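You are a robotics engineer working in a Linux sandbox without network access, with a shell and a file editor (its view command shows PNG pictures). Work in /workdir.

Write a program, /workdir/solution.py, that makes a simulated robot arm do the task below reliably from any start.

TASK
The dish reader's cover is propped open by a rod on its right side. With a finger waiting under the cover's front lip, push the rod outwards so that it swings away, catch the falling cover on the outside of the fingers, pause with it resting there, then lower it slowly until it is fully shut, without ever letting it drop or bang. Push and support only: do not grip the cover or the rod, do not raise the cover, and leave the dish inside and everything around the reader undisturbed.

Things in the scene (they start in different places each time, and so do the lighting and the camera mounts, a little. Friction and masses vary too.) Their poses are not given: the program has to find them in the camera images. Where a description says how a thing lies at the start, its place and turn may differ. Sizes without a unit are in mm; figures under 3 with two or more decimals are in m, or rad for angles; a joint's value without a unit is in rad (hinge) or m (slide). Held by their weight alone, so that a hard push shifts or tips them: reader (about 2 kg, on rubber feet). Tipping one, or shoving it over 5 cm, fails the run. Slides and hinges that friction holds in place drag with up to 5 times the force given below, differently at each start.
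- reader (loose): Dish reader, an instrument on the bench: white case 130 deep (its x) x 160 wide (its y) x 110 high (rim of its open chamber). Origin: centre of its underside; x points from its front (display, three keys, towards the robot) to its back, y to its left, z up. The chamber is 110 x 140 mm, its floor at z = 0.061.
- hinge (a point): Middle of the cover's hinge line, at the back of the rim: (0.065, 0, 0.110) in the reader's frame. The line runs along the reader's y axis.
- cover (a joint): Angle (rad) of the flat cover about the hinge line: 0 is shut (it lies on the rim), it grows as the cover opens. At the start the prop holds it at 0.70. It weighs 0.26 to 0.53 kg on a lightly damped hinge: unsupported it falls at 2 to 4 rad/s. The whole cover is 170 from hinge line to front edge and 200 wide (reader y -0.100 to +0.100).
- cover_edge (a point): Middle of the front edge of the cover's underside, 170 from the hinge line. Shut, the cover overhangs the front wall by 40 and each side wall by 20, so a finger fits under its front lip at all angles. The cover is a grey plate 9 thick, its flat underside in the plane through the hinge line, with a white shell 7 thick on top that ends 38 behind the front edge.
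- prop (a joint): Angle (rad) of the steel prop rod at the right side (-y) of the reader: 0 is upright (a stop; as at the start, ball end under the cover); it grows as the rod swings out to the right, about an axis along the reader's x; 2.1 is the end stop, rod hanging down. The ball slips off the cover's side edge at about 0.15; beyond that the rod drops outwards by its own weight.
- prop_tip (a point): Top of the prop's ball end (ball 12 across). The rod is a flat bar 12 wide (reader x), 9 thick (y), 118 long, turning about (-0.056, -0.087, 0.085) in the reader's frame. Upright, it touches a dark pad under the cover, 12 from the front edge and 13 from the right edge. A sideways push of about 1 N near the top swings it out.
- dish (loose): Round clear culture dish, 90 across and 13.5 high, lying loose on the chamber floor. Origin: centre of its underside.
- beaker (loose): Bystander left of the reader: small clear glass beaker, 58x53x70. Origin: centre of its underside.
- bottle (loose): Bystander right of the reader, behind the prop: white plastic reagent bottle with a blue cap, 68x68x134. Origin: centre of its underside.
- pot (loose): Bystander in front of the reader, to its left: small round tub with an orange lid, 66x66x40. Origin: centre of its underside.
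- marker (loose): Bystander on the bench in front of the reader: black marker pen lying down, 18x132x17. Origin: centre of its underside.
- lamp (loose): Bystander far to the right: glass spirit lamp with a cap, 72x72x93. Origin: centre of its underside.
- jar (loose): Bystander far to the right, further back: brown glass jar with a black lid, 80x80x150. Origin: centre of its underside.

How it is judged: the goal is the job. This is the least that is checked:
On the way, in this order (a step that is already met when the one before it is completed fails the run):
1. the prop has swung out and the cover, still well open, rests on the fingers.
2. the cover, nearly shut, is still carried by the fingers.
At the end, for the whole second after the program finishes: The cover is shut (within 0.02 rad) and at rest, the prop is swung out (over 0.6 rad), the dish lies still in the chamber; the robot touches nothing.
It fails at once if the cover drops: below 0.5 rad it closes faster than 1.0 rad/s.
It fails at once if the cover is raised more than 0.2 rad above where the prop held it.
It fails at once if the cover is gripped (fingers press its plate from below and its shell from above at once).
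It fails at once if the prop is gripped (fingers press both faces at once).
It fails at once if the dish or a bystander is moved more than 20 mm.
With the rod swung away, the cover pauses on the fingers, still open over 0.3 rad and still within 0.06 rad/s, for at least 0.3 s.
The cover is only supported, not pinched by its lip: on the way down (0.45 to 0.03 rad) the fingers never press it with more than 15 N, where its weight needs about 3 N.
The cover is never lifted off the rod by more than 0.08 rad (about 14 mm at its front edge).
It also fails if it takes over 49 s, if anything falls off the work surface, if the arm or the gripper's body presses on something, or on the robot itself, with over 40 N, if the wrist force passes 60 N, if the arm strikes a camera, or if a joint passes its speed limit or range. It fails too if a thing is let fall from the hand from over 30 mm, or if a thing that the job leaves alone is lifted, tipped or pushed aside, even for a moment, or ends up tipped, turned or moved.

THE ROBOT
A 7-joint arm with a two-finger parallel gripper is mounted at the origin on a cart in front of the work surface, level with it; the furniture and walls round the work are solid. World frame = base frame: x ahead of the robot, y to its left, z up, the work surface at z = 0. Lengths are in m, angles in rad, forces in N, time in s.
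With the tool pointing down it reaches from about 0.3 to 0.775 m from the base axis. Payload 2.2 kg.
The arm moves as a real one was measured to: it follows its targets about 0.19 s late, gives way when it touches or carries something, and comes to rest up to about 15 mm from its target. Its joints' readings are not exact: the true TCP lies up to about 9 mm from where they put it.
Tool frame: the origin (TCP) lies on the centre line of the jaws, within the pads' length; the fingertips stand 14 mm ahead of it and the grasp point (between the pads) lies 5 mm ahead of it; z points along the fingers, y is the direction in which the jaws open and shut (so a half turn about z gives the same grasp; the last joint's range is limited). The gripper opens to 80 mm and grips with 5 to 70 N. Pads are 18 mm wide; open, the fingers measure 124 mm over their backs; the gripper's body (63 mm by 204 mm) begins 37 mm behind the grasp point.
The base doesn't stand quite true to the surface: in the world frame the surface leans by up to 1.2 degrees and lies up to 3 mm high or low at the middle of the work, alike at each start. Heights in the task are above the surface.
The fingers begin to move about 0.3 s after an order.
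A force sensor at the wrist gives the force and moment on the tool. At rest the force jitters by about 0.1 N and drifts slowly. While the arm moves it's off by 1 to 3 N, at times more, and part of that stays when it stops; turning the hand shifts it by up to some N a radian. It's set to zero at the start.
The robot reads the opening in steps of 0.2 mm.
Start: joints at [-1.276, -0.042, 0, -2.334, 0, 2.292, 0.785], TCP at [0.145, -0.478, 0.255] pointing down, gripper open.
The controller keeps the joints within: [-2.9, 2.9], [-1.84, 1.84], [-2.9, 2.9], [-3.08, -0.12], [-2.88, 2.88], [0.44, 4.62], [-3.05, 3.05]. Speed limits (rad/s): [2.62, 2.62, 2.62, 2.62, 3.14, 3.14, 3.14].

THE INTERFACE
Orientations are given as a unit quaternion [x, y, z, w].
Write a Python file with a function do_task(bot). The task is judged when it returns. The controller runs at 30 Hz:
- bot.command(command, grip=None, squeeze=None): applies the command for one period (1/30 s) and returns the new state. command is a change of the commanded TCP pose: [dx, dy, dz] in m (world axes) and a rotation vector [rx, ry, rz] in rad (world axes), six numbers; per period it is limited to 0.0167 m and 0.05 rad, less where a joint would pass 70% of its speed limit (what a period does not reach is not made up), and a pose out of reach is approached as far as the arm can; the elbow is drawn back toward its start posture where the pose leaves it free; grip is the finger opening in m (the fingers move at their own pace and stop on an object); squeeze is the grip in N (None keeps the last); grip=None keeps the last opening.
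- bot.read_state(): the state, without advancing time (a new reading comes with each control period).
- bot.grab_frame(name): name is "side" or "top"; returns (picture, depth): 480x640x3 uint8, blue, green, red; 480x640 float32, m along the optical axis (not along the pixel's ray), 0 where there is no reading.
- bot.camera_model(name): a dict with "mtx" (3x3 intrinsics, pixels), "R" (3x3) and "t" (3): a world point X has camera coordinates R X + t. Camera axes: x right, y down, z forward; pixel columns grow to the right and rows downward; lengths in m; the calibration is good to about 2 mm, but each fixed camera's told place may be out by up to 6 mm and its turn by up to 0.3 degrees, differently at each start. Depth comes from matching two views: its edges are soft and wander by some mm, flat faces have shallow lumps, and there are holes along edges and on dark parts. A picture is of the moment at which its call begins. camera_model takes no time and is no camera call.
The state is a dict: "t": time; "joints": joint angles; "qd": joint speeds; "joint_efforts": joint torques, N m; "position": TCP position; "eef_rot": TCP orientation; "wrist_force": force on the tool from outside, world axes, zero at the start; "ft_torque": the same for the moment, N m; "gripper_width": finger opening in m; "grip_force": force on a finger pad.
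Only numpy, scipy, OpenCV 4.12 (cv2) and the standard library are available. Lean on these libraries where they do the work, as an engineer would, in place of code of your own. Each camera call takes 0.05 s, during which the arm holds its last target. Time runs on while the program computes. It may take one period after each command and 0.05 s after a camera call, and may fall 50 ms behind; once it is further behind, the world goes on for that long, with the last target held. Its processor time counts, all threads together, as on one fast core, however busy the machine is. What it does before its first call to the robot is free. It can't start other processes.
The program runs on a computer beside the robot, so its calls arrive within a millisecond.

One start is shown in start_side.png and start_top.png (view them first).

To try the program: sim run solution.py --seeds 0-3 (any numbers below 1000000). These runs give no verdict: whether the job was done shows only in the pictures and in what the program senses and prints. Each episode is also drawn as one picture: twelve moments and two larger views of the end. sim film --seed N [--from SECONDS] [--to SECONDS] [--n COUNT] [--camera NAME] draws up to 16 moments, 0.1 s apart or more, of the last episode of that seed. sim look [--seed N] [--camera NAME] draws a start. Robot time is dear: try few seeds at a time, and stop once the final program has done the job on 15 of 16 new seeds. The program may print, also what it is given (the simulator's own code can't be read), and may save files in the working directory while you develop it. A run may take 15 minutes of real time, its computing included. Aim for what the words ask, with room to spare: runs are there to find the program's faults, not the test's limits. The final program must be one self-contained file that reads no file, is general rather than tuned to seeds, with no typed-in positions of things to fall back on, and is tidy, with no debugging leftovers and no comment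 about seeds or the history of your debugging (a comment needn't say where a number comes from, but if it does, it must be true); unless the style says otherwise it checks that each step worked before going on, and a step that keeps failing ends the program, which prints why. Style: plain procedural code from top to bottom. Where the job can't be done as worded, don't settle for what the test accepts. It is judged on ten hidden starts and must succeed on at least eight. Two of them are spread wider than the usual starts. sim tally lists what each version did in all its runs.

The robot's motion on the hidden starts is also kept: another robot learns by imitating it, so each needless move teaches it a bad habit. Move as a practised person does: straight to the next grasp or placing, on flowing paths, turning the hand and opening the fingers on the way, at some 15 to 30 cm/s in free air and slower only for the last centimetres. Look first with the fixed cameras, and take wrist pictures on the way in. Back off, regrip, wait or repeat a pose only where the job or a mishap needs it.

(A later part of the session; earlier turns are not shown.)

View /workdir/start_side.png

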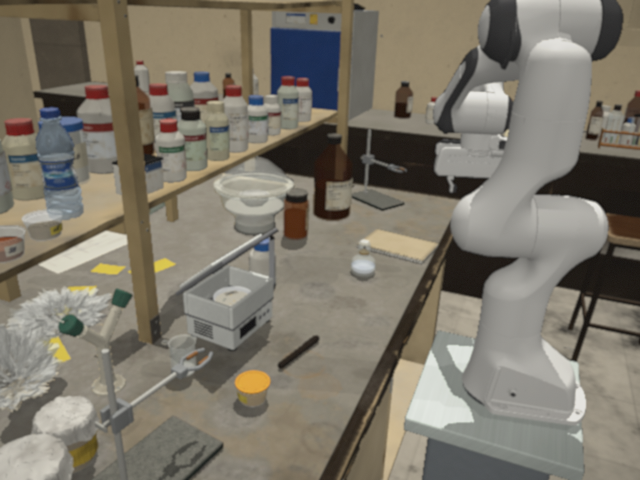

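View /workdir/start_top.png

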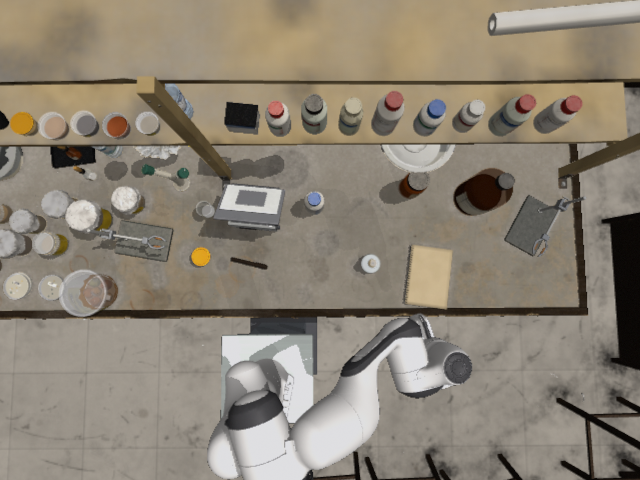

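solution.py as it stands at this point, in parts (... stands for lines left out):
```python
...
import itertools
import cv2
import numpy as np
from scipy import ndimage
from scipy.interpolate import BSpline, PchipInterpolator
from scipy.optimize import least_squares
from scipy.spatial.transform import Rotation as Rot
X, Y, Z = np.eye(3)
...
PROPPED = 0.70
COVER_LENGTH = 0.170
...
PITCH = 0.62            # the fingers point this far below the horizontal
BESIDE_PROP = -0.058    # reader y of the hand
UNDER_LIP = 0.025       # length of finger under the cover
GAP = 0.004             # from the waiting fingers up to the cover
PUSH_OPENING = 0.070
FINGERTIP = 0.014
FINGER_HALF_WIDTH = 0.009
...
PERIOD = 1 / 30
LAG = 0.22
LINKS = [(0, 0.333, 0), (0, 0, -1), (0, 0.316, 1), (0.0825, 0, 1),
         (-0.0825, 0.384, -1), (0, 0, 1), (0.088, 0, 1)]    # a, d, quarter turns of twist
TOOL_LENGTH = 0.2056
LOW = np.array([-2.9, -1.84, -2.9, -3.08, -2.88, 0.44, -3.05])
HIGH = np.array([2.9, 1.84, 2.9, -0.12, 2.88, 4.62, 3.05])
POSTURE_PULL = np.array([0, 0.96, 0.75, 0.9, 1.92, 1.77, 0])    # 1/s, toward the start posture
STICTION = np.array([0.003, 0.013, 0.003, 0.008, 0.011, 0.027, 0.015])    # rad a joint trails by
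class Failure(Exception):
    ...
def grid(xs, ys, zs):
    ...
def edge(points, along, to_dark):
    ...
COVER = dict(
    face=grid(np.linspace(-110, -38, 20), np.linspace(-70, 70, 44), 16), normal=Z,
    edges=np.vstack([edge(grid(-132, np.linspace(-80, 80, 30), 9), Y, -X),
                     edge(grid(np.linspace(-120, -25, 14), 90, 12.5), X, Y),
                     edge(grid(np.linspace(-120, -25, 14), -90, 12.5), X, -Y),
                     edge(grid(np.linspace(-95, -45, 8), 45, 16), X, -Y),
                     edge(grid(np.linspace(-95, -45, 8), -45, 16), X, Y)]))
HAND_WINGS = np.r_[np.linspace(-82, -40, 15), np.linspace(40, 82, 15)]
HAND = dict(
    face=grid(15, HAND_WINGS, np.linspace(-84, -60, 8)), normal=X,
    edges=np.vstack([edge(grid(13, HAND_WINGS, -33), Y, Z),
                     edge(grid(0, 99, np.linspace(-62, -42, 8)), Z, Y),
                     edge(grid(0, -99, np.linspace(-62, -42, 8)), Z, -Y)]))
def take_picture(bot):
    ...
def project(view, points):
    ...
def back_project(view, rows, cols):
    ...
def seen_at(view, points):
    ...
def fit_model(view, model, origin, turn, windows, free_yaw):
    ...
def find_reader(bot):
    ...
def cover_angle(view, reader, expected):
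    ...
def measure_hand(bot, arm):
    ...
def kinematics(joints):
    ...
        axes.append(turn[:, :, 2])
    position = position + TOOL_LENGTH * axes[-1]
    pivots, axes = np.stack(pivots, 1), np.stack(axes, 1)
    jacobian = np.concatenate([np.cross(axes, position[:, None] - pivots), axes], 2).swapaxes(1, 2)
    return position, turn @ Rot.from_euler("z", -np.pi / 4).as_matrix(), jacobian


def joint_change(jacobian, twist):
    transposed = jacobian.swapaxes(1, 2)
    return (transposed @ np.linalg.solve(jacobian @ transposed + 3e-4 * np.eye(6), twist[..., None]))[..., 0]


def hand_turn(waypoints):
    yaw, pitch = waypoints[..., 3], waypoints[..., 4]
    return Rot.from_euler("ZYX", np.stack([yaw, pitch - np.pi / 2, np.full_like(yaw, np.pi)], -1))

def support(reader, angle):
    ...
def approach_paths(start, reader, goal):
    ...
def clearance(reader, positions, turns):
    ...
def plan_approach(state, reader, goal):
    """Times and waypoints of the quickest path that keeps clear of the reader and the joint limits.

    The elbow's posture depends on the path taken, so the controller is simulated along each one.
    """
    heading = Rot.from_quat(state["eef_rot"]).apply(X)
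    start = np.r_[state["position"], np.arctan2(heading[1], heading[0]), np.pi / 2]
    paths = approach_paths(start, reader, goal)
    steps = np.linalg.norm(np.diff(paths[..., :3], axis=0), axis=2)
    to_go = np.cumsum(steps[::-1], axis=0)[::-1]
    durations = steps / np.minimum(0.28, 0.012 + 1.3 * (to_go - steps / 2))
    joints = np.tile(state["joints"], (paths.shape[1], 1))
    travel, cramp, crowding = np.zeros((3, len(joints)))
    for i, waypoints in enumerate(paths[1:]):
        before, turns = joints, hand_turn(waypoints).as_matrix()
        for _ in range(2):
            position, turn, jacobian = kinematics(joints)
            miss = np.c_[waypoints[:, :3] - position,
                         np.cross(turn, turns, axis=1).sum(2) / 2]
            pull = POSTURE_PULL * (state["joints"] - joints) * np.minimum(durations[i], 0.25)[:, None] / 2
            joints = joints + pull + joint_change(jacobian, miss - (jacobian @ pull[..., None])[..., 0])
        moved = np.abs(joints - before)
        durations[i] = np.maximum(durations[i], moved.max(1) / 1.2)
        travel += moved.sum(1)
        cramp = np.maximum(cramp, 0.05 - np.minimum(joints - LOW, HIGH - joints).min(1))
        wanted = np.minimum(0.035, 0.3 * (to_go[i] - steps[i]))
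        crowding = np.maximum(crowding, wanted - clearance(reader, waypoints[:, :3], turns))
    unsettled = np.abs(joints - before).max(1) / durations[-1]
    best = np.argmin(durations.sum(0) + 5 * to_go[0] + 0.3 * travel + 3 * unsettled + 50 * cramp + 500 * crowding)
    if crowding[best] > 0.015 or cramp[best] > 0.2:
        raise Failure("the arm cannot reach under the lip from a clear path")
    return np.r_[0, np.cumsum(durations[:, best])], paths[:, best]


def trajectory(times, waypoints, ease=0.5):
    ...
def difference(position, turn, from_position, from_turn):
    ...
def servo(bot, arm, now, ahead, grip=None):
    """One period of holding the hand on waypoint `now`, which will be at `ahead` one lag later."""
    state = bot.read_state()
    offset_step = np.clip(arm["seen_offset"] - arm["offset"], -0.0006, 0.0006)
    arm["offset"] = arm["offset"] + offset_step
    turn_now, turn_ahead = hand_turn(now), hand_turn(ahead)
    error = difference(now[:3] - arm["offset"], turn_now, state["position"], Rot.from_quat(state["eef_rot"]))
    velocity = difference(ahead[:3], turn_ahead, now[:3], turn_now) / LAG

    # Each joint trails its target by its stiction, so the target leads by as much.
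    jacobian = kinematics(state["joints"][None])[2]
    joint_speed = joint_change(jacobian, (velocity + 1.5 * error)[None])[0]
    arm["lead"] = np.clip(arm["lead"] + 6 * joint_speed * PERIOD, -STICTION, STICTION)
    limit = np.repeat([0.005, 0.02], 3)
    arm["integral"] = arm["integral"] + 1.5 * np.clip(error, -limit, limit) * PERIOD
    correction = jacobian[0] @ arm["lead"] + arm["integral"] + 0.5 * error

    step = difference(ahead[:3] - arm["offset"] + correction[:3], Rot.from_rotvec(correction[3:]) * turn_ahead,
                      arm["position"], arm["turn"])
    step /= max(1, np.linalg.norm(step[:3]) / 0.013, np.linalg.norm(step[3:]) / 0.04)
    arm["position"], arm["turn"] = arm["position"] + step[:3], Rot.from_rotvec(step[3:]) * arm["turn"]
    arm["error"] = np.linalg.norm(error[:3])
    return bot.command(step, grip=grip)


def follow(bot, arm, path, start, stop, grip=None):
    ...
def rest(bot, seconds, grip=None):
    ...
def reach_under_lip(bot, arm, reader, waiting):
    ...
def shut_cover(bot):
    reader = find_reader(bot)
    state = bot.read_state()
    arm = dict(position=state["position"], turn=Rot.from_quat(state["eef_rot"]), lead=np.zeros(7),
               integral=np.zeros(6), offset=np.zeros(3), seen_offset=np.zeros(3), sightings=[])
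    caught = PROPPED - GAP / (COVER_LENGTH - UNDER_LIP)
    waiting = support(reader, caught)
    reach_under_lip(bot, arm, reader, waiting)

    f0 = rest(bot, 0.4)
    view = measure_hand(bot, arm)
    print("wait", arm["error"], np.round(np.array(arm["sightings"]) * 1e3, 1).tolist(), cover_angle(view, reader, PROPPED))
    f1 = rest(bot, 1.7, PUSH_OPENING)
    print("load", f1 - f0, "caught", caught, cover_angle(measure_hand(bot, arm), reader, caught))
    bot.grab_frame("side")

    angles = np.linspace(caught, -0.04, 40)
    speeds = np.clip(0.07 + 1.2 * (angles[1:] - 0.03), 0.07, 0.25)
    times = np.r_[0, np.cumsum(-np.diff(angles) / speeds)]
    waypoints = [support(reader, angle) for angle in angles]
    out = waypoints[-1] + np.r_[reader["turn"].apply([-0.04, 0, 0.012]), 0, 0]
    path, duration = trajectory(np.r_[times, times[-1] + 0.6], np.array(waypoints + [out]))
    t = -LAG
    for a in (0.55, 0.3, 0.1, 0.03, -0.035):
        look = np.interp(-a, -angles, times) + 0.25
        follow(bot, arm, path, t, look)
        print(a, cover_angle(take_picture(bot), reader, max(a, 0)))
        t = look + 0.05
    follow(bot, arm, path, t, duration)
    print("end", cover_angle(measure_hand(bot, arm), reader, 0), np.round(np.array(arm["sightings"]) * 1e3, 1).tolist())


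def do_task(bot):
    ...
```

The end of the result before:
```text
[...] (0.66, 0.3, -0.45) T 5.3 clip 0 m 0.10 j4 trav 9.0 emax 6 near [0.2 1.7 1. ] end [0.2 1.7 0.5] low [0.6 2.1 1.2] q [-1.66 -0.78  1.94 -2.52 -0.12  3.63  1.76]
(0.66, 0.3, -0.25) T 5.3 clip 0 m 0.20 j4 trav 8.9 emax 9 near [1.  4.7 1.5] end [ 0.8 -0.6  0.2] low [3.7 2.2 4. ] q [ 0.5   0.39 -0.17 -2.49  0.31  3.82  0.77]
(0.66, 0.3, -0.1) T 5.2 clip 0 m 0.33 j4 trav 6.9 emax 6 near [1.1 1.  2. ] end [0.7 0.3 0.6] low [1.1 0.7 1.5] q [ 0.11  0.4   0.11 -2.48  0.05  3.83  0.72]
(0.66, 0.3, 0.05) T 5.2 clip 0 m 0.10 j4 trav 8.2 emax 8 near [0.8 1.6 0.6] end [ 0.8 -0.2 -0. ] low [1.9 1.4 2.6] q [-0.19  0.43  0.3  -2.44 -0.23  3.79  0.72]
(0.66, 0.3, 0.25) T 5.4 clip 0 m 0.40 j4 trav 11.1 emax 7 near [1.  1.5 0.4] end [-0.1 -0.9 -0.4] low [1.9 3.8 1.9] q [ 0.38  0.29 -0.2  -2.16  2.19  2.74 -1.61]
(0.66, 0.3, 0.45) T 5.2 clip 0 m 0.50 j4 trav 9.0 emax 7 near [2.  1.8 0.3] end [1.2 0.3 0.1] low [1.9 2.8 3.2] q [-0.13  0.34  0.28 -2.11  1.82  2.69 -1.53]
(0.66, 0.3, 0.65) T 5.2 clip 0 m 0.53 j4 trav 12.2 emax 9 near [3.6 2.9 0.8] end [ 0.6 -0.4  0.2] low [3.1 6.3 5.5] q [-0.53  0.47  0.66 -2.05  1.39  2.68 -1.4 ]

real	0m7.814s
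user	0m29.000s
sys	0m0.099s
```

```bash
cd /workdir; python3 - <<'E'
s=open("solution.py").read()
s=s.replace('''def joint_change(jacobian, twist):
    transposed = jacobian.swapaxes(1, 2)
    return (transposed @ np.linalg.solve(jacobian @ transposed + 3e-4 * np.eye(6), twist[..., None]))[..., 0]
''','''def joint_change(jacobian, twist, pull):
    """How the controller shares a change of pose among the joints, following `pull` where it is free to."""
    transposed = jacobian.swapaxes(1, 2)
    left = twist[..., None] - jacobian @ pull[..., None]
    return pull + (transposed @ np.linalg.solve(jacobian @ transposed + 3e-4 * np.eye(6), left))[..., 0]
''')
s=s.replace("joints + pull + joint_change(jacobian, miss - (jacobian @ pull[..., None])[..., 0])","joints + joint_change(jacobian, miss, pull)")
s=s.replace('''    joint_speed = joint_change(jacobian, (velocity + 1.5 * error)[None])[0]''','''    pull = POSTURE_PULL * (arm["start_joints"] - state["joints"])
    joint_speed = joint_change(jacobian, (velocity + 1.5 * error)[None], pull[None])[0]''')
s=s.replace('lead=np.zeros(7),','start_joints=state["joints"], lead=np.zeros(7),')
s=s.replace("np.repeat([0.005, 0.02], 3)","np.repeat([0.015, 0.04], 3)").replace("+ 1.5 * np.clip(error","+ 2.0 * np.clip(error").replace("0.05 - np.minimum(joints","0.07 - np.minimum(joints")
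open("solution.py","w").write(s)
E
OMP_NUM_THREADS=1 python3 tplan.py | awk 'NR<26 || NR%3==0'
cat > mkdev.sh <<'E'
cat solution.py > dev.py; cat >> dev.py <<'P'

import pickle
_servo, _do, _find = servo, do_task, find_reader
D = dict(log=[], cmd=[], shots=[])
def servo(bot, arm, now, ahead, *a, **k):
    D["log"].append(dict(bot.read_state(), now=now, off=arm["offset"], lead=arm["lead"], I=arm["integral"]))
    return _servo(bot, arm, now, ahead, *a, **k)
def find_reader(bot):
    r = _find(bot); D["reader"] = (r["hinge"], r["turn"].as_quat()); return r
class Spy:
    def __init__(s, b): s.b = b; s.read_state = b.read_state; s.camera_model = b.camera_model
    def command(s, c, **k):
        st = s.b.command(c, **k); D["cmd"].append(dict(st, c=c)); return st
    def grab_frame(s, n):
        st = s.b.read_state(); f = s.b.grab_frame(n); D["shots"].append((n, st, f)); return f
def do_task(bot):
    D["m"] = {n: bot.camera_model(n) for n in ("top", "side")}
    try: _do(Spy(bot))
    finally:
        h, q = D["reader"]; name = "r_%d_%d" % (h[0]*1e3, h[1]*1e3); print(name, "yaw %.2f" % Rot.from_quat(q).as_euler("ZYX")[0])
        pickle.dump(D, open("/workdir/data/%s.pkl" % name, "wb"))
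P
E
sh mkdev.sh; sim run dev.py --seeds 1
```

```text
0.08734190400000003
(0.49, -0.3, -0.7) T 4.4 clip 0 m 0.02 j4 trav 9.3 emax 8 near [0.9 2.2 0.8] end [-0.1  0.4  0.5] low [1.3 2.7 1.8] q [-1.48 -0.92  1.56 -3.   -0.12  3.39  2.17]
(0.49, -0.3, -0.45) T 4.4 clip 0 m 0.01 j4 trav 10.2 emax 26 near [ 9.3 12.6 16.8] end [1.7 3.  3. ] low [1.  3.4 2.4] q [-1.79 -0.71  1.68 -3.03  0.02  3.82  1.7 ]
(0.49, -0.3, -0.25) T 4.4 clip 1 m 0.01 j4 trav 9.8 emax 29 near [11.8  6.8 20. ] end [1.9 0.9 2.3] low [3.4 1.1 3.6] q [-0.45  0.17  0.2  -2.99  0.32  4.12  0.75]
(0.49, -0.3, -0.1) T 4.3 clip 1 m 0.01 j4 trav 8.4 emax 20 near [ 6.7  1.9 10.2] end [ 1.4 -0.1  1. ] low [1.8 0.2 1.4] q [-0.34  0.17 -0.12 -2.98 -0.07  4.11  0.81]
(0.49, -0.3, 0.05) T 5.4 clip 0 m 0.01 j4 trav 13.0 emax 30 near [ 9.6 15.8 15.7] end [ 1.4 -2.8  0.8] low [1.3 4.9 3.2] q [ 1.28 -0.56 -1.83 -2.96  0.09  3.99  0.11]
(0.49, -0.3, 0.25) T 4.5 clip 0 m 0.08 j4 trav 11.4 emax 9 near [1.4 0.8 1.8] end [ 0.5 -0.4  0. ] low [1.5 2.6 1.3] q [-1.06  0.25  0.24 -2.81 -0.8   3.99  0.81]
(0.49, -0.3, 0.45) T 4.3 clip 1 m 0.26 j4 trav 10.7 emax 8 near [1.6 0.8 0.4] end [ 0.2 -0.4 -0. ] low [1.1 1.  1.8] q [-0.32 -0.06 -0.25 -2.64  1.93  2.54 -1.7 ]
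(0.49, -0.3, 0.65) T 4.2 clip 0 m 0.40 j4 trav 9.2 emax 8 near [0.8 0.4 0.5] end [0.8 0.4 0.3] low [1.4 1.3 1.6] q [-0.48  0.01 -0.16 -2.56  1.66  2.38 -1.63]
(0.49, 0.3, -0.7) T 5.2 clip 0 m 0.01 j4 trav 9.9 emax 7 near [1.3 2.1 1.1] end [0.3 0.3 1. ] low [1.1 2.6 1.5] q [-0.88 -0.92  1.55 -3.01 -0.1   3.4   2.16]
(0.49, 0.3, -0.45) T 5.1 clip 0 m 0.01 j4 trav 11.0 emax 39 near [12.1 19.5 29.9] end [1.9 3.7 9.2] low [1.3 3.6 6.1] q [-1.16 -0.68  1.65 -3.05  0.04  3.82  1.66]
(0.49, 0.3, -0.25) T 5.2 clip 0 m 0.01 j4 trav 10.3 emax 40 near [16.4  5.2 30. ] end [2.3 0.7 4.8] low [3.1 1.1 4.3] q [ 0.15  0.15  0.19 -3.    0.31  4.11  0.75]
(0.49, 0.3, -0.1) T 5.0 clip 1 m 0.01 j4 trav 9.5 emax 35 near [13.3  3.1 25. ] end [ 1.7 -0.4  2.5] low [2.1 0.2 3.1] q [ 0.26  0.16 -0.13 -2.99 -0.09  4.1   0.81]
(0.49, 0.3, 0.05) T 5.1 clip 0 m 0.01 j4 trav 10.4 emax 8 near [0.8 1.3 1.3] end [ 0.8 -0.3  0.9] low [2.7 1.1 3.5] q [-0.09  0.19  0.04 -2.94 -0.4   4.08  0.78]
(0.49, 0.3, 0.25) T 5.1 clip 0 m 0.01 j4 trav 14.1 emax 7 near [1.  1.4 0.9] end [ 0.2 -0.5  0.4] low [1.4 2.1 2.7] q [ 1.63 -0.78 -1.71 -2.92  0.06  3.74 -0.25]
(0.49, 0.3, 0.45) T 4.9 clip 0 m 0.25 j4 trav 10.8 emax 8 near [1.4 0.5 0.4] end [ 0.2 -0.4  0. ] low [1.  1.3 1.6] q [ 0.2  -0.07 -0.18 -2.64  1.92  2.53 -1.7 ]
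(0.49, 0.3, 0.65) T 4.8 clip 0 m 0.32 j4 trav 10.2 emax 9 near [1.  0.8 0.4] end [0.9 0.3 0.4] low [1.9 1.9 1.7] q [ 0.1   0.   -0.15 -2.57  1.65  2.38 -1.63]
(0.53, -0.3, -0.7) T 4.4 clip 0 m 0.09 j4 trav 8.5 emax 10 near [0.4 0.7 0.8] end [0.  0.5 0.6] low [1.1 2.  1.5] q [-1.63 -0.91  1.62 -2.88 -0.1   3.39  2.13]
(0.53, -0.3, -0.45) T 4.4 clip 2 m 0.06 j4 trav 9.8 emax 9 near [1.7 1.3 0.9] end [-0.1  0.7  0.4] low [1.2 2.2 2.7] q [-1.91 -0.72  1.75 -2.92 -0.02  3.78  1.72]
(0.53, -0.3, -0.25) T 4.4 clip 0 m 0.07 j4 trav 9.8 emax 9 near [2.9 0.7 2.8] end [ 0.3 -0.2 -0.1] low [2.2 0.8 1.6] q [-0.41  0.22  0.17 -2.88  0.34  4.06  0.72]
(0.53, -0.3, -0.1) T 4.2 clip 0 m 0.08 j4 trav 7.8 emax 10 near [3.5 1.  2.9] end [0.3 0.1 0.3] low [1.5 0.3 1.7] q [-0.33  0.22 -0.1  -2.87 -0.05  4.04  0.82]
(0.53, -0.3, 0.05) T 4.4 clip 0 m 0.10 j4 trav 8.2 emax 9 near [1.8 0.4 2.8] end [ 0.5 -0.1  0.3] low [2.7 1.1 4.5] q [-0.71  0.24  0.11 -2.82 -0.35  4.01  0.79]
(0.53, -0.3, 0.25) T 4.5 clip 0 m 0.07 j4 trav 10.9 emax 9 near [1.  0.9 0.9] end [ 1.  -0.9  0.6] low [1.1 2.2 1.8] q [-1.19  0.32  0.43 -2.71 -0.73  3.9   0.78]
(0.53, -0.3, 0.45) T 4.3 clip 0 m 0.36 j4 trav 9.6 emax 10 near [0.9 0.7 0.3] end [0.8 0.1 0.3] low [1.4 1.8 1.6] q [-0.41  0.03 -0.13 -2.52  1.94  2.55 -1.67]
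(0.53, -0.3, 0.65) T 4.2 clip 0 m 0.50 j4 trav 8.6 emax 8 near [1.3 0.8 0.4] end [ 0.4 -0.1 -0. ] low [1.6 1.3 1.3] q [-0.6   0.1  -0.   -2.44  1.66  2.41 -1.6 ]
(0.53, 0.3, -0.45) T 5.2 clip 0 m 0.05 j4 trav 10.5 emax 8 near [1.5 1.2 0.8] end [-0.2  1.   0.2] low [1.1 2.2 2.6] q [-1.32 -0.72  1.75 -2.93 -0.01  3.79  1.7 ]
(0.53, 0.3, 0.05) T 5.1 clip 0 m 0.07 j4 trav 9.1 emax 10 near [1.5 0.2 2.1] end [ 0.6 -0.2  0.3] low [2.6 1.2 4.5] q [-0.15  0.24  0.15 -2.83 -0.36  4.01  0.78]
(0.53, 0.3, 0.65) T 4.9 clip 0 m 0.45 j4 trav 8.9 emax 8 near [1.4 1.1 0.5] end [ 0.4 -0.1  0.1] low [2.7 2.2 1.1] q [-0.09  0.1   0.08 -2.45  1.65  2.41 -1.6 ]
(0.59, -0.3, -0.25) T 4.2 clip 0 m 0.15 j4 trav 8.0 emax 9 near [1.8 0.7 2.2] end [ 0.6 -0.   0.3] low [3.8 1.3 5.5] q [-0.2   0.29 -0.05 -2.7   0.33  3.95  0.74]
(0.59, -0.3, 0.25) T 4.6 clip 1 m 0.39 j4 trav 10.0 emax 10 near [0.9 2.1 0.1] end [0.9 0.6 0.1] low [2.1 2.  1.2] q [-0.25  0.14 -0.19 -2.37  2.26  2.71 -1.74]
(0.59, 0.3, -0.7) T 5.2 clip 0 m 0.09 j4 trav 8.7 emax 7 near [0.3 0.9 1. ] end [0.2 0.6 0.7] low [1.  1.4 1.9] q [-1.23 -0.9   1.72 -2.71 -0.1   3.37  2.1 ]
(0.59, 0.3, -0.1) T 5.0 clip 0 m 0.08 j4 trav 7.4 emax 6 near [1.1 1.1 2.2] end [ 0.7 -0.2  0.4] low [1.5 1.1 1.4] q [ 0.17  0.29  0.02 -2.7  -0.01  3.95  0.78]
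(0.59, 0.3, 0.45) T 5.1 clip 0 m 0.44 j4 trav 9.2 emax 8 near [1.7 1.3 0.5] end [1.2 0.7 0.1] low [1.9 2.  0.9] q [ 0.02  0.17  0.07 -2.34  1.91  2.59 -1.61]
(0.66, -0.3, -0.45) T 4.5 clip 0 m 0.25 j4 trav 9.0 emax 8 near [0.6 1.1 1. ] end [0.5 0.9 1. ] low [1.  1.5 1.2] q [-2.25 -0.78  1.93 -2.51 -0.12  3.62  1.77]
(0.66, -0.3, 0.05) T 4.4 clip 0 m 0.29 j4 trav 7.0 emax 8 near [0.6 0.4 0.9] end [ 0.6 -0.1  0. ] low [1.9 1.2 2.8] q [-0.75  0.43  0.26 -2.43 -0.24  3.79  0.74]
(0.66, -0.3, 0.65) T 4.3 clip 0 m 0.61 j4 trav 11.7 emax 7 near [1.8 0.4 0.4] end [ 0.4 -0.4  0.1] low [2.  6.  5.1] q [-1.05  0.45  0.58 -2.04  1.42  2.65 -1.4 ]
(0.66, 0.3, -0.25) T 5.3 clip 0 m 0.20 j4 trav 8.9 emax 8 near [0.8 0.3 0.7] end [ 0.8 -0.   0.2] low [3.6 2.  2.8] q [ 0.5   0.39 -0.18 -2.49  0.31  3.82  0.77]
(0.66, 0.3, 0.25) T 5.4 clip 0 m 0.40 j4 trav 11.1 emax 7 near [0.6 0.9 0.2] end [ 0.6 -0.4  0. ] low [2.1 3.5 2.5] q [ 0.37  0.29 -0.19 -2.16  2.18  2.74 -1.61]
seed 1: ran (14.16 s, 0.21 s of it while the program computed)
  peaks (forces smoothed over 0.04 s; joint_speed as a share of its limit): {'wrist_N': 2.65, 'joint_speed': 0.38}
  printed:
    wait 0.0035118616880309367 [[-5.6, 6.8, -0.3], [-6.1, 6.2, 1.8], [-6.0, 5.8, 0.5], [-6.5, 5.8, 1.8]] 0.6995210756917402
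    load -1.4230098625623535 caught 0.6724137931034483 0.6617005863902748
    0.55 0.5259762194602047
    0.3 0.32119569791773284
    0.1 0.12353379315310065
    0.03 0.05673786341006475
    -0.035 0.04832901032887765
    end 0.04156170084404654 [[-5.6, 6.8, -0.3], [-6.1, 6.2, 1.8], [-6.0, 5.8, 0.5], [-6.5, 5.8, 1.8], [-5.1, 5.6, 0.6], [-6.7, 6.2, 0.9]]
    r_697_-1 yaw -0.09
seed 1 drawn, picture: /workdir/pics/film_23_1.png
1 run
```

View /workdir/pics/film_23_1.png

```bash
cd /workdir; cat > lg.py <<'E'
import sys,pickle,numpy as np,cv2
import solution as S
from scipy.spatial.transform import Rotation as Rot
np.set_printoptions(precision=1,suppress=True,linewidth=200,floatmode="fixed")
D=pickle.load(open("data/%s.pkl"%sys.argv[1],"rb"));h,q=D["reader"];T=Rot.from_quat(q)
n=int(sys.argv[2]) if len(sys.argv)>2 else 4
L={round(s["t"],3):s for s in D["log"]}
for s in D["cmd"][::n]:
    l=L.get(round(s["t"],3));off=l["off"] if l else globals().get("off",0)
    p=T.inv().apply(s["position"]+off-h)*1e3
    x=""
    if l: x="err %s rot %s I %s lead %s"%(T.inv().apply(s["position"]+off-l["now"][:3])*1e3,(Rot.from_quat(s["eef_rot"])*S.hand_turn(l["now"]).inv()).as_rotvec()*1e2,l["I"][:3]*1e3,np.round(l["lead"]/S.STICTION*9).astype(int))
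    print("%5.2f"%s["t"],p,"F",T.inv().apply(s["wrist_force"]),"w%2.0f"%(s["gripper_width"]*1e3),x)
print(np.round(D["cmd"][-1]["joints"]*100))
ims=[]
for nme,st,f in D["shots"]:
    m=D["m"][nme];p=m["mtx"]@(m["R"]@(h+T.apply([-.13,-.03,.03]))+m["t"]);u,v=(p[:2]/p[2]).astype(int);k=64
    im=cv2.resize(f[0][v-k:v+k,u-k:u+k],(384,384),interpolation=cv2.INTER_CUBIC);cv2.putText(im,"%.2f"%st["t"],(5,20),0,.6,(0,255,255));ims.append(im)
while len(ims)%5: ims.append(0*im)
cv2.imwrite("a.png",np.vstack([np.hstack(ims[i:i+5]) for i in range(0,len(ims),5)]))
E
python3 lg.py r_697_-1
```

View /workdir/a.png

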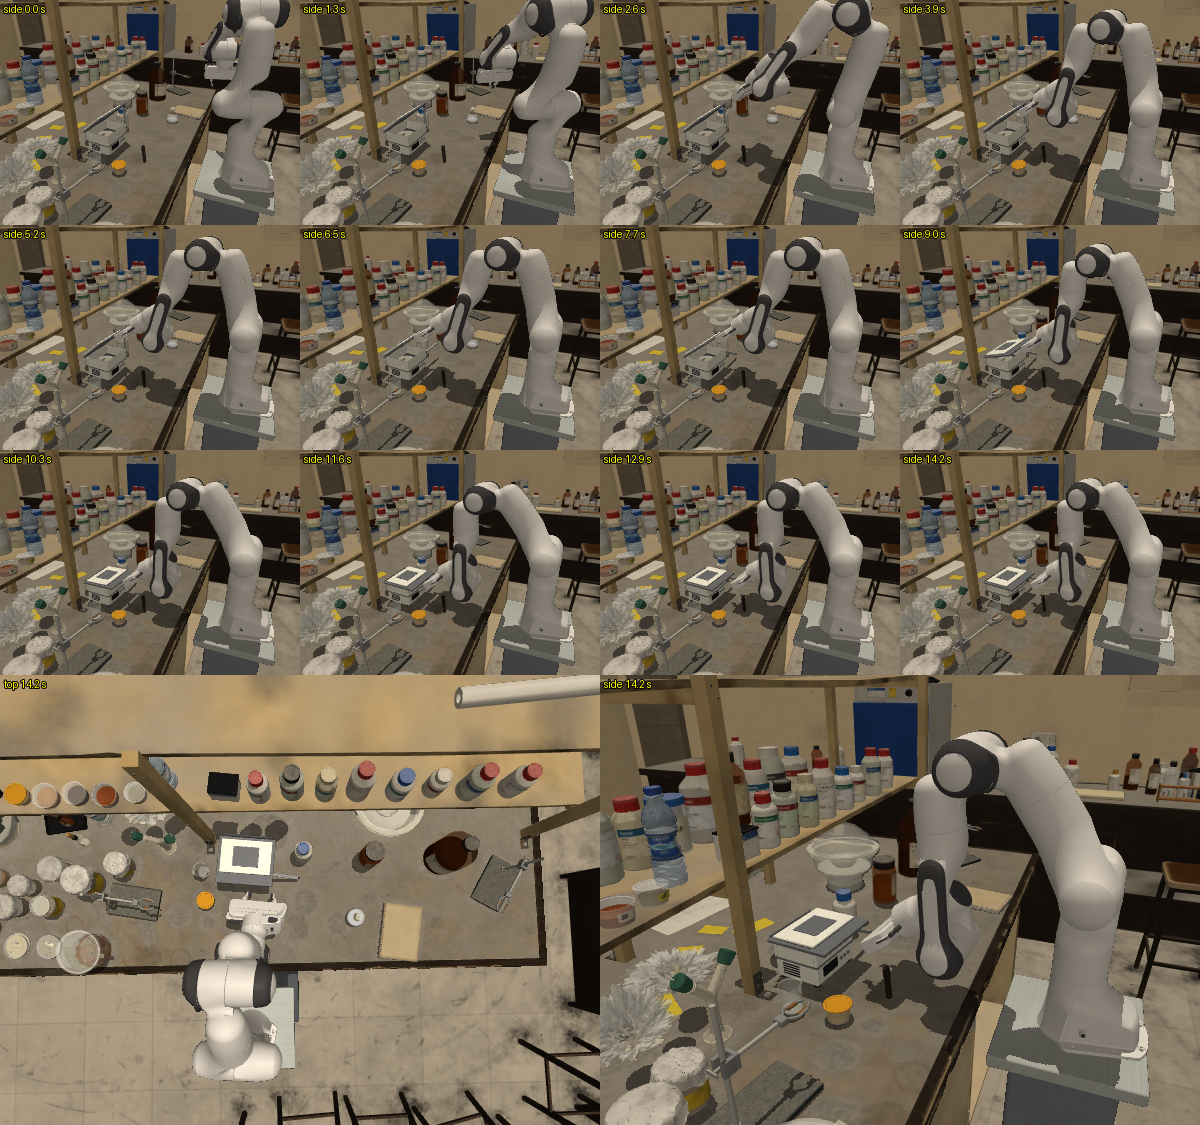

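```text
 0.22 [-504.7 -524.5  145.4] F [-0.0  0.1  0.1] w80 err [ 0.0 -0.0  0.0] rot [0.4 0.1 0.0] I [ 0.0  0.0 -0.0] lead [ 0  0  0 -1  0  1  0]
 0.35 [-504.8 -524.4  145.3] F [-0.1  0.1  0.3] w80 err [-0.0  0.0 -0.1] rot [ 0.4  0.1 -0.0] I [ 0.0 -0.0  0.0] lead [ 9 -9  9 -9  0  8 -1]
 0.48 [-501.6 -525.5  145.8] F [-0.4  0.2  0.3] w80 err [ 1.7 -2.2  0.3] rot [-0.6 -0.2  0.1] I [-0.1  0.1  0.0] lead [ 9 -9  9 -9  3  9 -6]
 0.62 [-491.3 -522.3  146.6] F [-1.2 -0.3 -0.2] w71 err [ 3.6 -5.9  0.5] rot [-1.2 -0.3  0.2] I [-0.7  1.1 -0.1] lead [ 9 -9  9 -9  9  9 -9]
 0.75 [-474.4 -509.0  146.9] F [-0.3 -0.1 -1.9] w58 err [ 4.8 -6.4 -0.5] rot [-0.6  0.0  0.4] I [-1.6  2.9 -0.1] lead [ 9 -9  9 -9  9  9 -9]
 0.88 [-450.4 -487.1  148.4] F [-0.7 -0.6 -0.1] w45 err [ 6.2 -5.2 -0.8] rot [-0.4  0.2  0.3] I [-2.9  4.7  0.1] lead [ 9 -9  9 -9  9  9 -9]
 1.02 [-423.1 -458.4  151.2] F [ 0.5 -0.6  0.8] w31 err [ 6.8 -2.5 -0.1] rot [-0.1  0.1  0.1] I [-4.5  6.0  0.3] lead [ 9 -9  9 -9  9  9 -9]
 1.15 [-398.6 -427.9  154.3] F [-1.0 -0.5 -1.4] w18 err [5.9 0.9 0.9] rot [-0.1 -0.1  0.2] I [-6.2  6.5  0.2] lead [ 9 -9  9 -9  9  9 -9]
 1.28 [-377.2 -398.4  156.5] F [0.4 1.1 0.7] w 5 err [3.1 2.1 1.1] rot [-0.1 -0.1  0.1] I [-7.6  6.2 -0.1] lead [ 9 -9  9 -9  9  9 -9]
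 1.42 [-356.8 -369.3  157.9] F [0.8 0.4 0.0] w 0 err [0.8 1.7 0.7] rot [-0.1 -0.1 -0.0] I [-8.2  5.7 -0.4] lead [ 9 -9  9 -9  9  9 -9]
 1.55 [-335.8 -339.0  159.1] F [-0.2  1.1  0.3] w 0 err [0.2 1.6 0.3] rot [-0.1 -0.1 -0.0] I [-8.3  5.3 -0.5] lead [ 9 -9  9 -9  9  9 -9]
 1.68 [-315.4 -307.3  160.6] F [-0.5  0.6  0.2] w 0 err [0.2 2.1 0.3] rot [-0.0 -0.1  0.0] I [-8.4  4.8 -0.6] lead [ 9 -9  9 -9  9  9 -9]
 1.82 [-296.6 -275.1  162.2] F [0.2 1.8 1.1] w 0 err [-0.3  2.4  0.6] rot [-0.1 -0.2  0.0] I [-8.5  4.3 -0.7] lead [ 9 -9  7 -9  9  9 -9]
 1.95 [-279.3 -243.1  163.7] F [ 1.4  1.8 -0.4] w 0 err [-1.8  2.1  1.1] rot [-0.1 -0.4 -0.1] I [-8.4  3.6 -0.9] lead [ 9  5 -9 -9  9  9 -9]
 2.08 [-265.5 -211.2  163.2] F [0.7 1.9 0.5] w 0 err [-6.1  1.7  0.2] rot [ 0.4  0.1 -0.5] I [-7.6  3.1 -1.3] lead [ 9  9 -9 -9  9  9 -9]
 2.22 [-250.8 -178.8  159.6] F [ 0.7  1.3 -1.0] w 0 err [-8.3  2.8 -3.1] rot [ 0.7  0.6 -0.4] I [-5.7  2.3 -0.9] lead [ 9  9 -9 -9  9  9 -9]
 2.35 [-235.4 -149.4  157.4] F [-0.3  1.7  0.5] w 0 err [-8.3  3.4 -3.7] rot [ 0.4  0.5 -0.1] I [-3.6  1.3 -0.0] lead [ 9  9 -9  9 -9  9  1]
 2.48 [-219.6 -125.4  158.8] F [ 0.5  1.5 -0.0] w 0 err [-5.8  2.4  0.8] rot [ 0.2 -0.5 -0.2] I [-1.6  0.2  0.6] lead [ 9  9 -9  9 -9  9  9]
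 2.62 [-205.1 -106.3  158.3] F [0.7 1.4 2.4] w 0 
 2.80 [-195.9  -85.0  145.6] F [-0.6  0.8  1.2] w 0 err [-4.7  1.9  1.7] rot [-0.2  0.2 -0.0] I [ 0.2 -1.1 -1.1] lead [ 9  9 -9  9 -9  9  9]
 2.93 [-190.4  -74.3  136.6] F [-1.3  1.0  1.2] w 0 err [-6.6  1.5  1.4] rot [-0.2  0.3 -0.1] I [ 1.8 -1.9 -1.5] lead [ 9  9 -9  9 -9  9  9]
 3.12 [-177.3  -65.3  124.6] F [0.4 0.9 0.7] w 0 err [-1.4  1.5  0.7] rot [-0.0 -0.0  0.3] I [ 3.3 -2.5 -1.8] lead [-9  9  9  9 -9  9  9]
 3.25 [-169.2  -63.5  115.3] F [ 0.3  1.6 -0.5] w 0 err [ 0.9 -0.8 -0.3] rot [ 0.1  0.7 -0.0] I [ 3.3 -2.7 -2.0] lead [-9  9  9  9 -9  9  9]
 3.38 [-164.2  -63.4  107.3] F [-0.5  0.2 -0.1] w 0 
 3.57 [-158.3  -63.0   99.7] F [-1.1  0.6 -0.6] w 0 err [-0.7 -4.0 -2.6] rot [-0.2  0.7 -0.3] I [ 3.3 -1.2 -1.2] lead [-9  9  9  9 -2  9  9]
 3.70 [-152.9  -61.5   97.1] F [-0.6  0.8 -0.4] w 0 err [-0.3 -3.1 -1.5] rot [ 0.1  0.6 -0.4] I [ 3.5 -0.2 -0.5] lead [-9  9  9  9  8  9  7]
 3.83 [-147.6  -61.2   95.4] F [-0.6  1.1  0.0] w 0 err [ 0.4 -3.1 -0.6] rot [ 0.1  0.4 -0.4] I [ 3.6  0.6 -0.2] lead [-9  9  9  9  9  9  1]
 3.97 [-143.4  -61.2   93.5] F [-0.7  1.0 -0.4] w 0 err [ 0.5 -3.1 -0.8] rot [ 0.1  0.3 -0.4] I [ 3.6  1.4 -0.1] lead [-9  9  9  9  9  9 -5]
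 4.10 [-139.9  -60.7   91.9] F [-0.8  1.0 -0.1] w 0 err [ 0.4 -2.7 -1.2] rot [ 0.0  0.3 -0.3] I [3.5 2.2 0.2] lead [-9  9  9  9  9  7 -9]
 4.23 [-137.0  -59.8   90.7] F [-0.3  0.6  0.2] w 0 err [ 0.2 -1.8 -1.6] rot [ 0.1  0.3 -0.2] I [3.5 2.8 0.6] lead [-9  9  9  9  9  2 -9]
 4.37 [-135.2  -59.2   89.0] F [-0.4  0.8  0.8] w 0 err [-0.5 -1.2 -2.7] rot [ 0.1  0.4 -0.0] I [3.5 3.2 1.1] lead [-9  9  9  9  9 -4 -9]
 4.50 [-134.1  -58.8   86.3] F [-0.5  1.1  0.9] w 0 err [-1.6 -0.8 -5.1] rot [0.1 0.9 0.0] I [3.8 3.5 2.0] lead [-9  9  9  9  9 -9 -9]
 4.63 [-133.0  -58.6   83.8] F [-0.1  1.0  0.0] w 0 err [-1.9 -0.6 -7.4] rot [0.2 1.8 0.1] I [4.3 3.6 3.7] lead [-9  6  9  9  9 -9 -9]
 4.77 [-130.6  -58.3   85.7] F [-0.5  1.0  0.4] w 0 err [-0.3 -0.3 -5.4] rot [0.1 1.3 0.1] I [4.7 3.7 5.5] lead [-9 -2  9  9  9 -9 -9]
 4.90 [-127.2  -58.0   89.1] F [-0.6  1.0  0.3] w 0 err [ 2.9  0.0 -2.0] rot [0.1 0.5 0.2] I [4.5 3.7 6.7] lead [-9 -9  9  5  9 -9 -9]
 5.03 [-125.3  -57.8   92.4] F [-0.4  0.7  0.8] w 0 
 5.17 [-125.1  -57.6   93.3] F [-0.5  1.1  0.4] w 0 
 5.30 [-125.1  -57.3   93.3] F [-0.4  1.0  0.5] w 0 
 5.48 [-125.1  -57.1   93.3] F [-0.6  1.2  0.4] w 0 
 5.62 [-125.1  -56.9   93.3] F [-0.6  1.0  0.5] w 0 
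 5.75 [-125.1  -56.7   93.3] F [-0.6  1.2  0.4] w 4 
 5.88 [-125.1  -56.2   93.3] F [-0.8  1.8  0.6] w16 
 6.02 [-125.1  -54.6   93.3] F [-0.9  2.1  0.4] w30 
 6.15 [-125.1  -54.2   93.3] F [-0.6  1.1  0.4] w43 
 6.28 [-125.6  -54.4   92.8] F [-1.5  1.8 -0.9] w56 
 6.42 [-126.2  -54.2   92.2] F [-1.6  2.0 -0.8] w68 
 6.55 [-126.6  -53.7   91.8] F [-1.6  1.8 -1.0] w70 
 6.68 [-126.6  -53.7   91.8] F [-1.1  1.8 -1.2] w70 
 6.82 [-126.6  -53.7   91.8] F [-1.1  1.8 -1.1] w70 
 6.95 [-126.6  -53.7   91.8] F [-1.1  1.9 -1.2] w70 
 7.08 [-126.6  -53.7   91.8] F [-1.1  1.8 -0.8] w70 
 7.32 [-126.7  -54.2   91.6] F [-0.8  1.7 -0.6] w70 err [3.4 3.8 0.5] rot [0.3 0.0 0.8] I [3.3 2.8 6.6] lead [-9 -9  9 -9  9 -8 -9]
 7.45 [-129.3  -55.4   89.0] F [-0.9  2.0 -0.7] w70 err [ 0.8  2.6 -2.0] rot [0.3 0.7 0.6] I [2.5 1.9 6.7] lead [-9 -9  9 -9  9 -3 -9]
 7.58 [-130.9  -56.1   87.7] F [-0.7  1.8 -1.9] w70 err [-0.2  1.9 -2.5] rot [0.1 1.0 0.6] I [2.4 1.3 7.4] lead [-9 -1  9 -9  9  9 -9]
 7.72 [-132.0  -56.9   89.5] F [-0.1  1.4 -0.1] w70 err [0.2 1.1 1.3] rot [-0.0 -0.3  0.4] I [2.3 0.9 7.6] lead [-9  9  9 -9  9  9 -9]
 7.85 [-136.3  -57.5   84.6] F [-1.3  2.3 -1.0] w70 err [-1.7  0.5 -0.4] rot [-0.0 -0.1  0.3] I [2.4 0.7 7.4] lead [-9  9  9 -9  9  9 -9]
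 7.98 [-140.2  -57.5   78.1] F [-1.6  1.5 -0.2] w70 err [-2.7  0.5 -2.6] rot [-0.0  0.3  0.4] I [3.0 0.5 7.8] lead [-9  9  9 -9  9  9 -9]
 8.12 [-142.8  -57.5   73.7] F [-1.5  1.9 -0.6] w70 err [-2.3  0.5 -2.4] rot [-0.0  0.2  0.3] I [3.7 0.3 8.5] lead [-9  9  9 -9  9  9 -9]
 8.30 [-145.4  -57.5   68.8] F [-1.5  2.0 -0.3] w70 err [-1.1  0.5 -0.8] rot [-0.0  0.1  0.3] I [4.2 0.1 8.9] lead [-9  9  9 -9  9  9 -9]
 8.43 [-147.7  -57.6   64.6] F [-0.5  2.1 -1.2] w70 err [-0.6  0.4 -0.0] rot [-0.0  0.1  0.2] I [ 4.4 -0.0  9.0] lead [-9  9  9 -9  9  9 -9]
 8.57 [-150.2  -57.6   59.1] F [-0.7  1.9 -1.5] w70 err [-0.7  0.4 -0.5] rot [-0.0  0.1  0.2] I [ 4.5 -0.1  9.1] lead [-9  9  9 -9  9  9 -9]
 8.70 [-152.7  -57.7   53.5] F [-0.6  1.9 -1.7] w70 err [-0.8  0.3 -0.9] rot [-0.0  0.1  0.2] I [ 4.7 -0.3  9.2] lead [-9  9  9 -9  9  9 -9]
 8.83 [-154.7  -57.9   48.4] F [-0.5  1.6 -1.1] w70 err [-0.6  0.1 -0.8] rot [-0.0  0.1  0.1] I [ 4.9 -0.3  9.5] lead [-9  9  9 -7  9  9 -9]
 8.97 [-156.6  -58.0   43.8] F [-0.7  1.5 -1.6] w70 err [-0.5 -0.0 -0.0] rot [-0.1  0.0  0.1] I [ 5.1 -0.4  9.6] lead [-9  9  9  0  9  9 -9]
 9.10 [-158.2  -58.3   40.0] F [-0.5  1.2 -1.6] w70 err [-0.3 -0.3  1.5] rot [-0.1 -0.2  0.0] I [ 5.2 -0.4  9.5] lead [-9  9  9  9  9  9 -9]
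 9.28 [-159.5  -58.3   35.0] F [-1.0  1.9 -1.1] w70 err [ 0.4 -0.3  3.3] rot [-0.2 -0.6  0.1] I [ 5.2 -0.3  8.9] lead [-9  9  9  9  9  9 -9]
 9.42 [-160.9  -58.4   29.9] F [-0.8  1.8 -1.5] w70 err [ 0.5 -0.4  3.7] rot [-0.2 -0.5  0.1] I [ 5.0 -0.1  7.9] lead [-9  9  9  9  9  9 -9]
 9.55 [-162.2  -58.4   23.7] F [-0.4  2.1 -1.1] w70 err [ 0.4 -0.4  2.9] rot [-0.2 -0.3  0.1] I [ 4.9 -0.0  7.0] lead [-9  9  9  9  9  9 -9]
 9.68 [-163.3  -58.4   17.4] F [-0.2  1.4 -1.3] w70 err [ 0.3 -0.4  1.7] rot [-0.2 -0.2  0.1] I [4.8 0.1 6.4] lead [-9  9  9  9  9  9 -9]
 9.82 [-164.1  -58.4   11.8] F [-0.2  1.5 -1.1] w70 err [ 0.3 -0.4  0.8] rot [-0.2 -0.2  0.1] I [4.8 0.2 6.0] lead [-9  9  9  9  9  9 -9]
 9.95 [-164.6  -58.4    7.4] F [-0.6  1.4 -1.8] w70 err [ 0.4 -0.4  0.5] rot [-0.2 -0.1  0.1] I [4.7 0.3 5.8] lead [-9  9  9  9  9  9 -9]
10.08 [-164.9  -58.4    3.9] F [ 0.2  1.5 -1.4] w70 
10.27 [-165.1  -58.4    0.0] F [ 0.1  1.3 -1.3] w70 err [ 0.6 -0.4  0.6] rot [-0.3 -0.1  0.1] I [4.4 0.6 5.6] lead [-9  9  9  9  9  9 -9]
10.40 [-165.3  -58.4   -2.4] F [-0.1  1.5 -1.5] w70 err [ 0.6 -0.4  0.6] rot [-0.3 -0.1  0.1] I [4.3 0.7 5.4] lead [-9  9  9  9  9  9 -9]
10.53 [-165.6  -58.5   -4.7] F [-0.2  1.4 -1.7] w70 err [ 0.4 -0.5  0.3] rot [-0.3 -0.1  0.1] I [4.1 0.8 5.3] lead [-9  9  9  9  9  9 -9]
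10.67 [-165.8  -58.6   -6.7] F [-0.4  1.4 -1.5] w70 err [ 0.3 -0.6  0.1] rot [-0.3 -0.0  0.1] I [4.1 1.0 5.2] lead [-9  9  9  9  9  9 -9]
10.80 [-165.8  -58.6   -8.4] F [-0.5  1.4 -1.4] w70 err [ 0.4 -0.6  0.1] rot [-0.3 -0.0  0.1] I [4.0 1.2 5.2] lead [-9  9  9  9  9  9 -9]
10.98 [-165.7  -58.6   -8.7] F [-0.6  1.2  0.2] w70 err [ 0.5 -0.6  1.7] rot [-0.4 -0.5  0.1] I [3.9 1.3 5.0] lead [-9  9  9  9  9  9 -9]
11.12 [-165.6  -58.7   -9.2] F [-0.3  1.0  0.5] w70 err [ 0.7 -0.7  2.8] rot [-0.4 -0.5  0.0] I [3.7 1.5 4.4] lead [-9  9  9  9  9  9 -9]
11.25 [-165.3  -58.8  -10.7] F [-0.3  0.9  0.6] w70 err [ 0.9 -0.8  2.9] rot [-0.4 -0.5  0.0] I [3.5 1.7 3.6] lead [-9  9  9  9  9  9 -9]
11.38 [-165.5  -58.7  -13.1] F [-0.2  1.0  0.7] w70 err [ 0.7 -0.7  2.1] rot [-0.4 -0.3  0.0] I [3.3 2.0 2.9] lead [-9  9  9  9  9  9 -9]
11.52 [-165.9  -58.6  -15.7] F [-0.2  0.6  0.4] w70 err [ 0.3 -0.6  1.2] rot [-0.4 -0.2  0.1] I [3.2 2.2 2.5] lead [-9  9  9  9  9  9 -9]
11.65 [-166.0  -58.5  -17.7] F [-0.4  0.7  0.2] w70 err [ 0.2 -0.5  0.7] rot [-0.3 -0.2  0.1] I [3.1 2.3 2.2] lead [-9  9  9  8  9  9 -9]
11.78 [-166.5  -58.4  -19.0] F [-0.3  0.9  0.2] w70 
11.97 [-169.9  -58.4  -20.5] F [-0.1  0.4 -0.0] w70 err [ 0.3 -0.5 -1.1] rot [-0.3 -0.2  0.1] I [3.1 2.6 2.2] lead [-9 -9  9 -9  9  9 -9]
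12.10 [-171.9  -58.3  -16.4] F [ 0.6  1.4 -0.4] w70 err [ 4.2 -0.3  1.5] rot [-0.5 -1.8  0.1] I [2.7 2.7 2.2] lead [-9 -9  9 -9  9  9 -9]
12.23 [-179.1  -58.4  -14.1] F [-0.5  1.6  0.6] w70 err [ 6.4 -0.4  1.1] rot [-0.4 -1.8  0.1] I [1.3 3.0 1.8] lead [-9 -9  9 -9  9  9 -9]
12.37 [-190.2  -58.4  -12.1] F [-0.7  0.6 -0.0] w70 err [ 4.5 -0.4  0.2] rot [-0.3 -1.2  0.0] I [-0.3  3.2  1.6] lead [-9 -9  9 -9  9  9 -9]
12.50 [-200.0  -58.3   -9.6] F [-1.3  1.1  1.1] w70 err [ 1.7 -0.3  0.4] rot [-0.2 -0.7  0.0] I [-1.2  3.4  1.6] lead [-9 -9  9 -9  9  9 -9]
12.63 [-205.3  -58.3   -7.6] F [-0.9  1.0  0.9] w70 err [ 0.3 -0.3  1.1] rot [-0.2 -0.4  0.0] I [-1.5  3.5  1.4] lead [-9 -9  9 -9  9  8 -9]
[  -6.0   61.0   -3.0 -267.0   -0.0  424.0   80.0]
```

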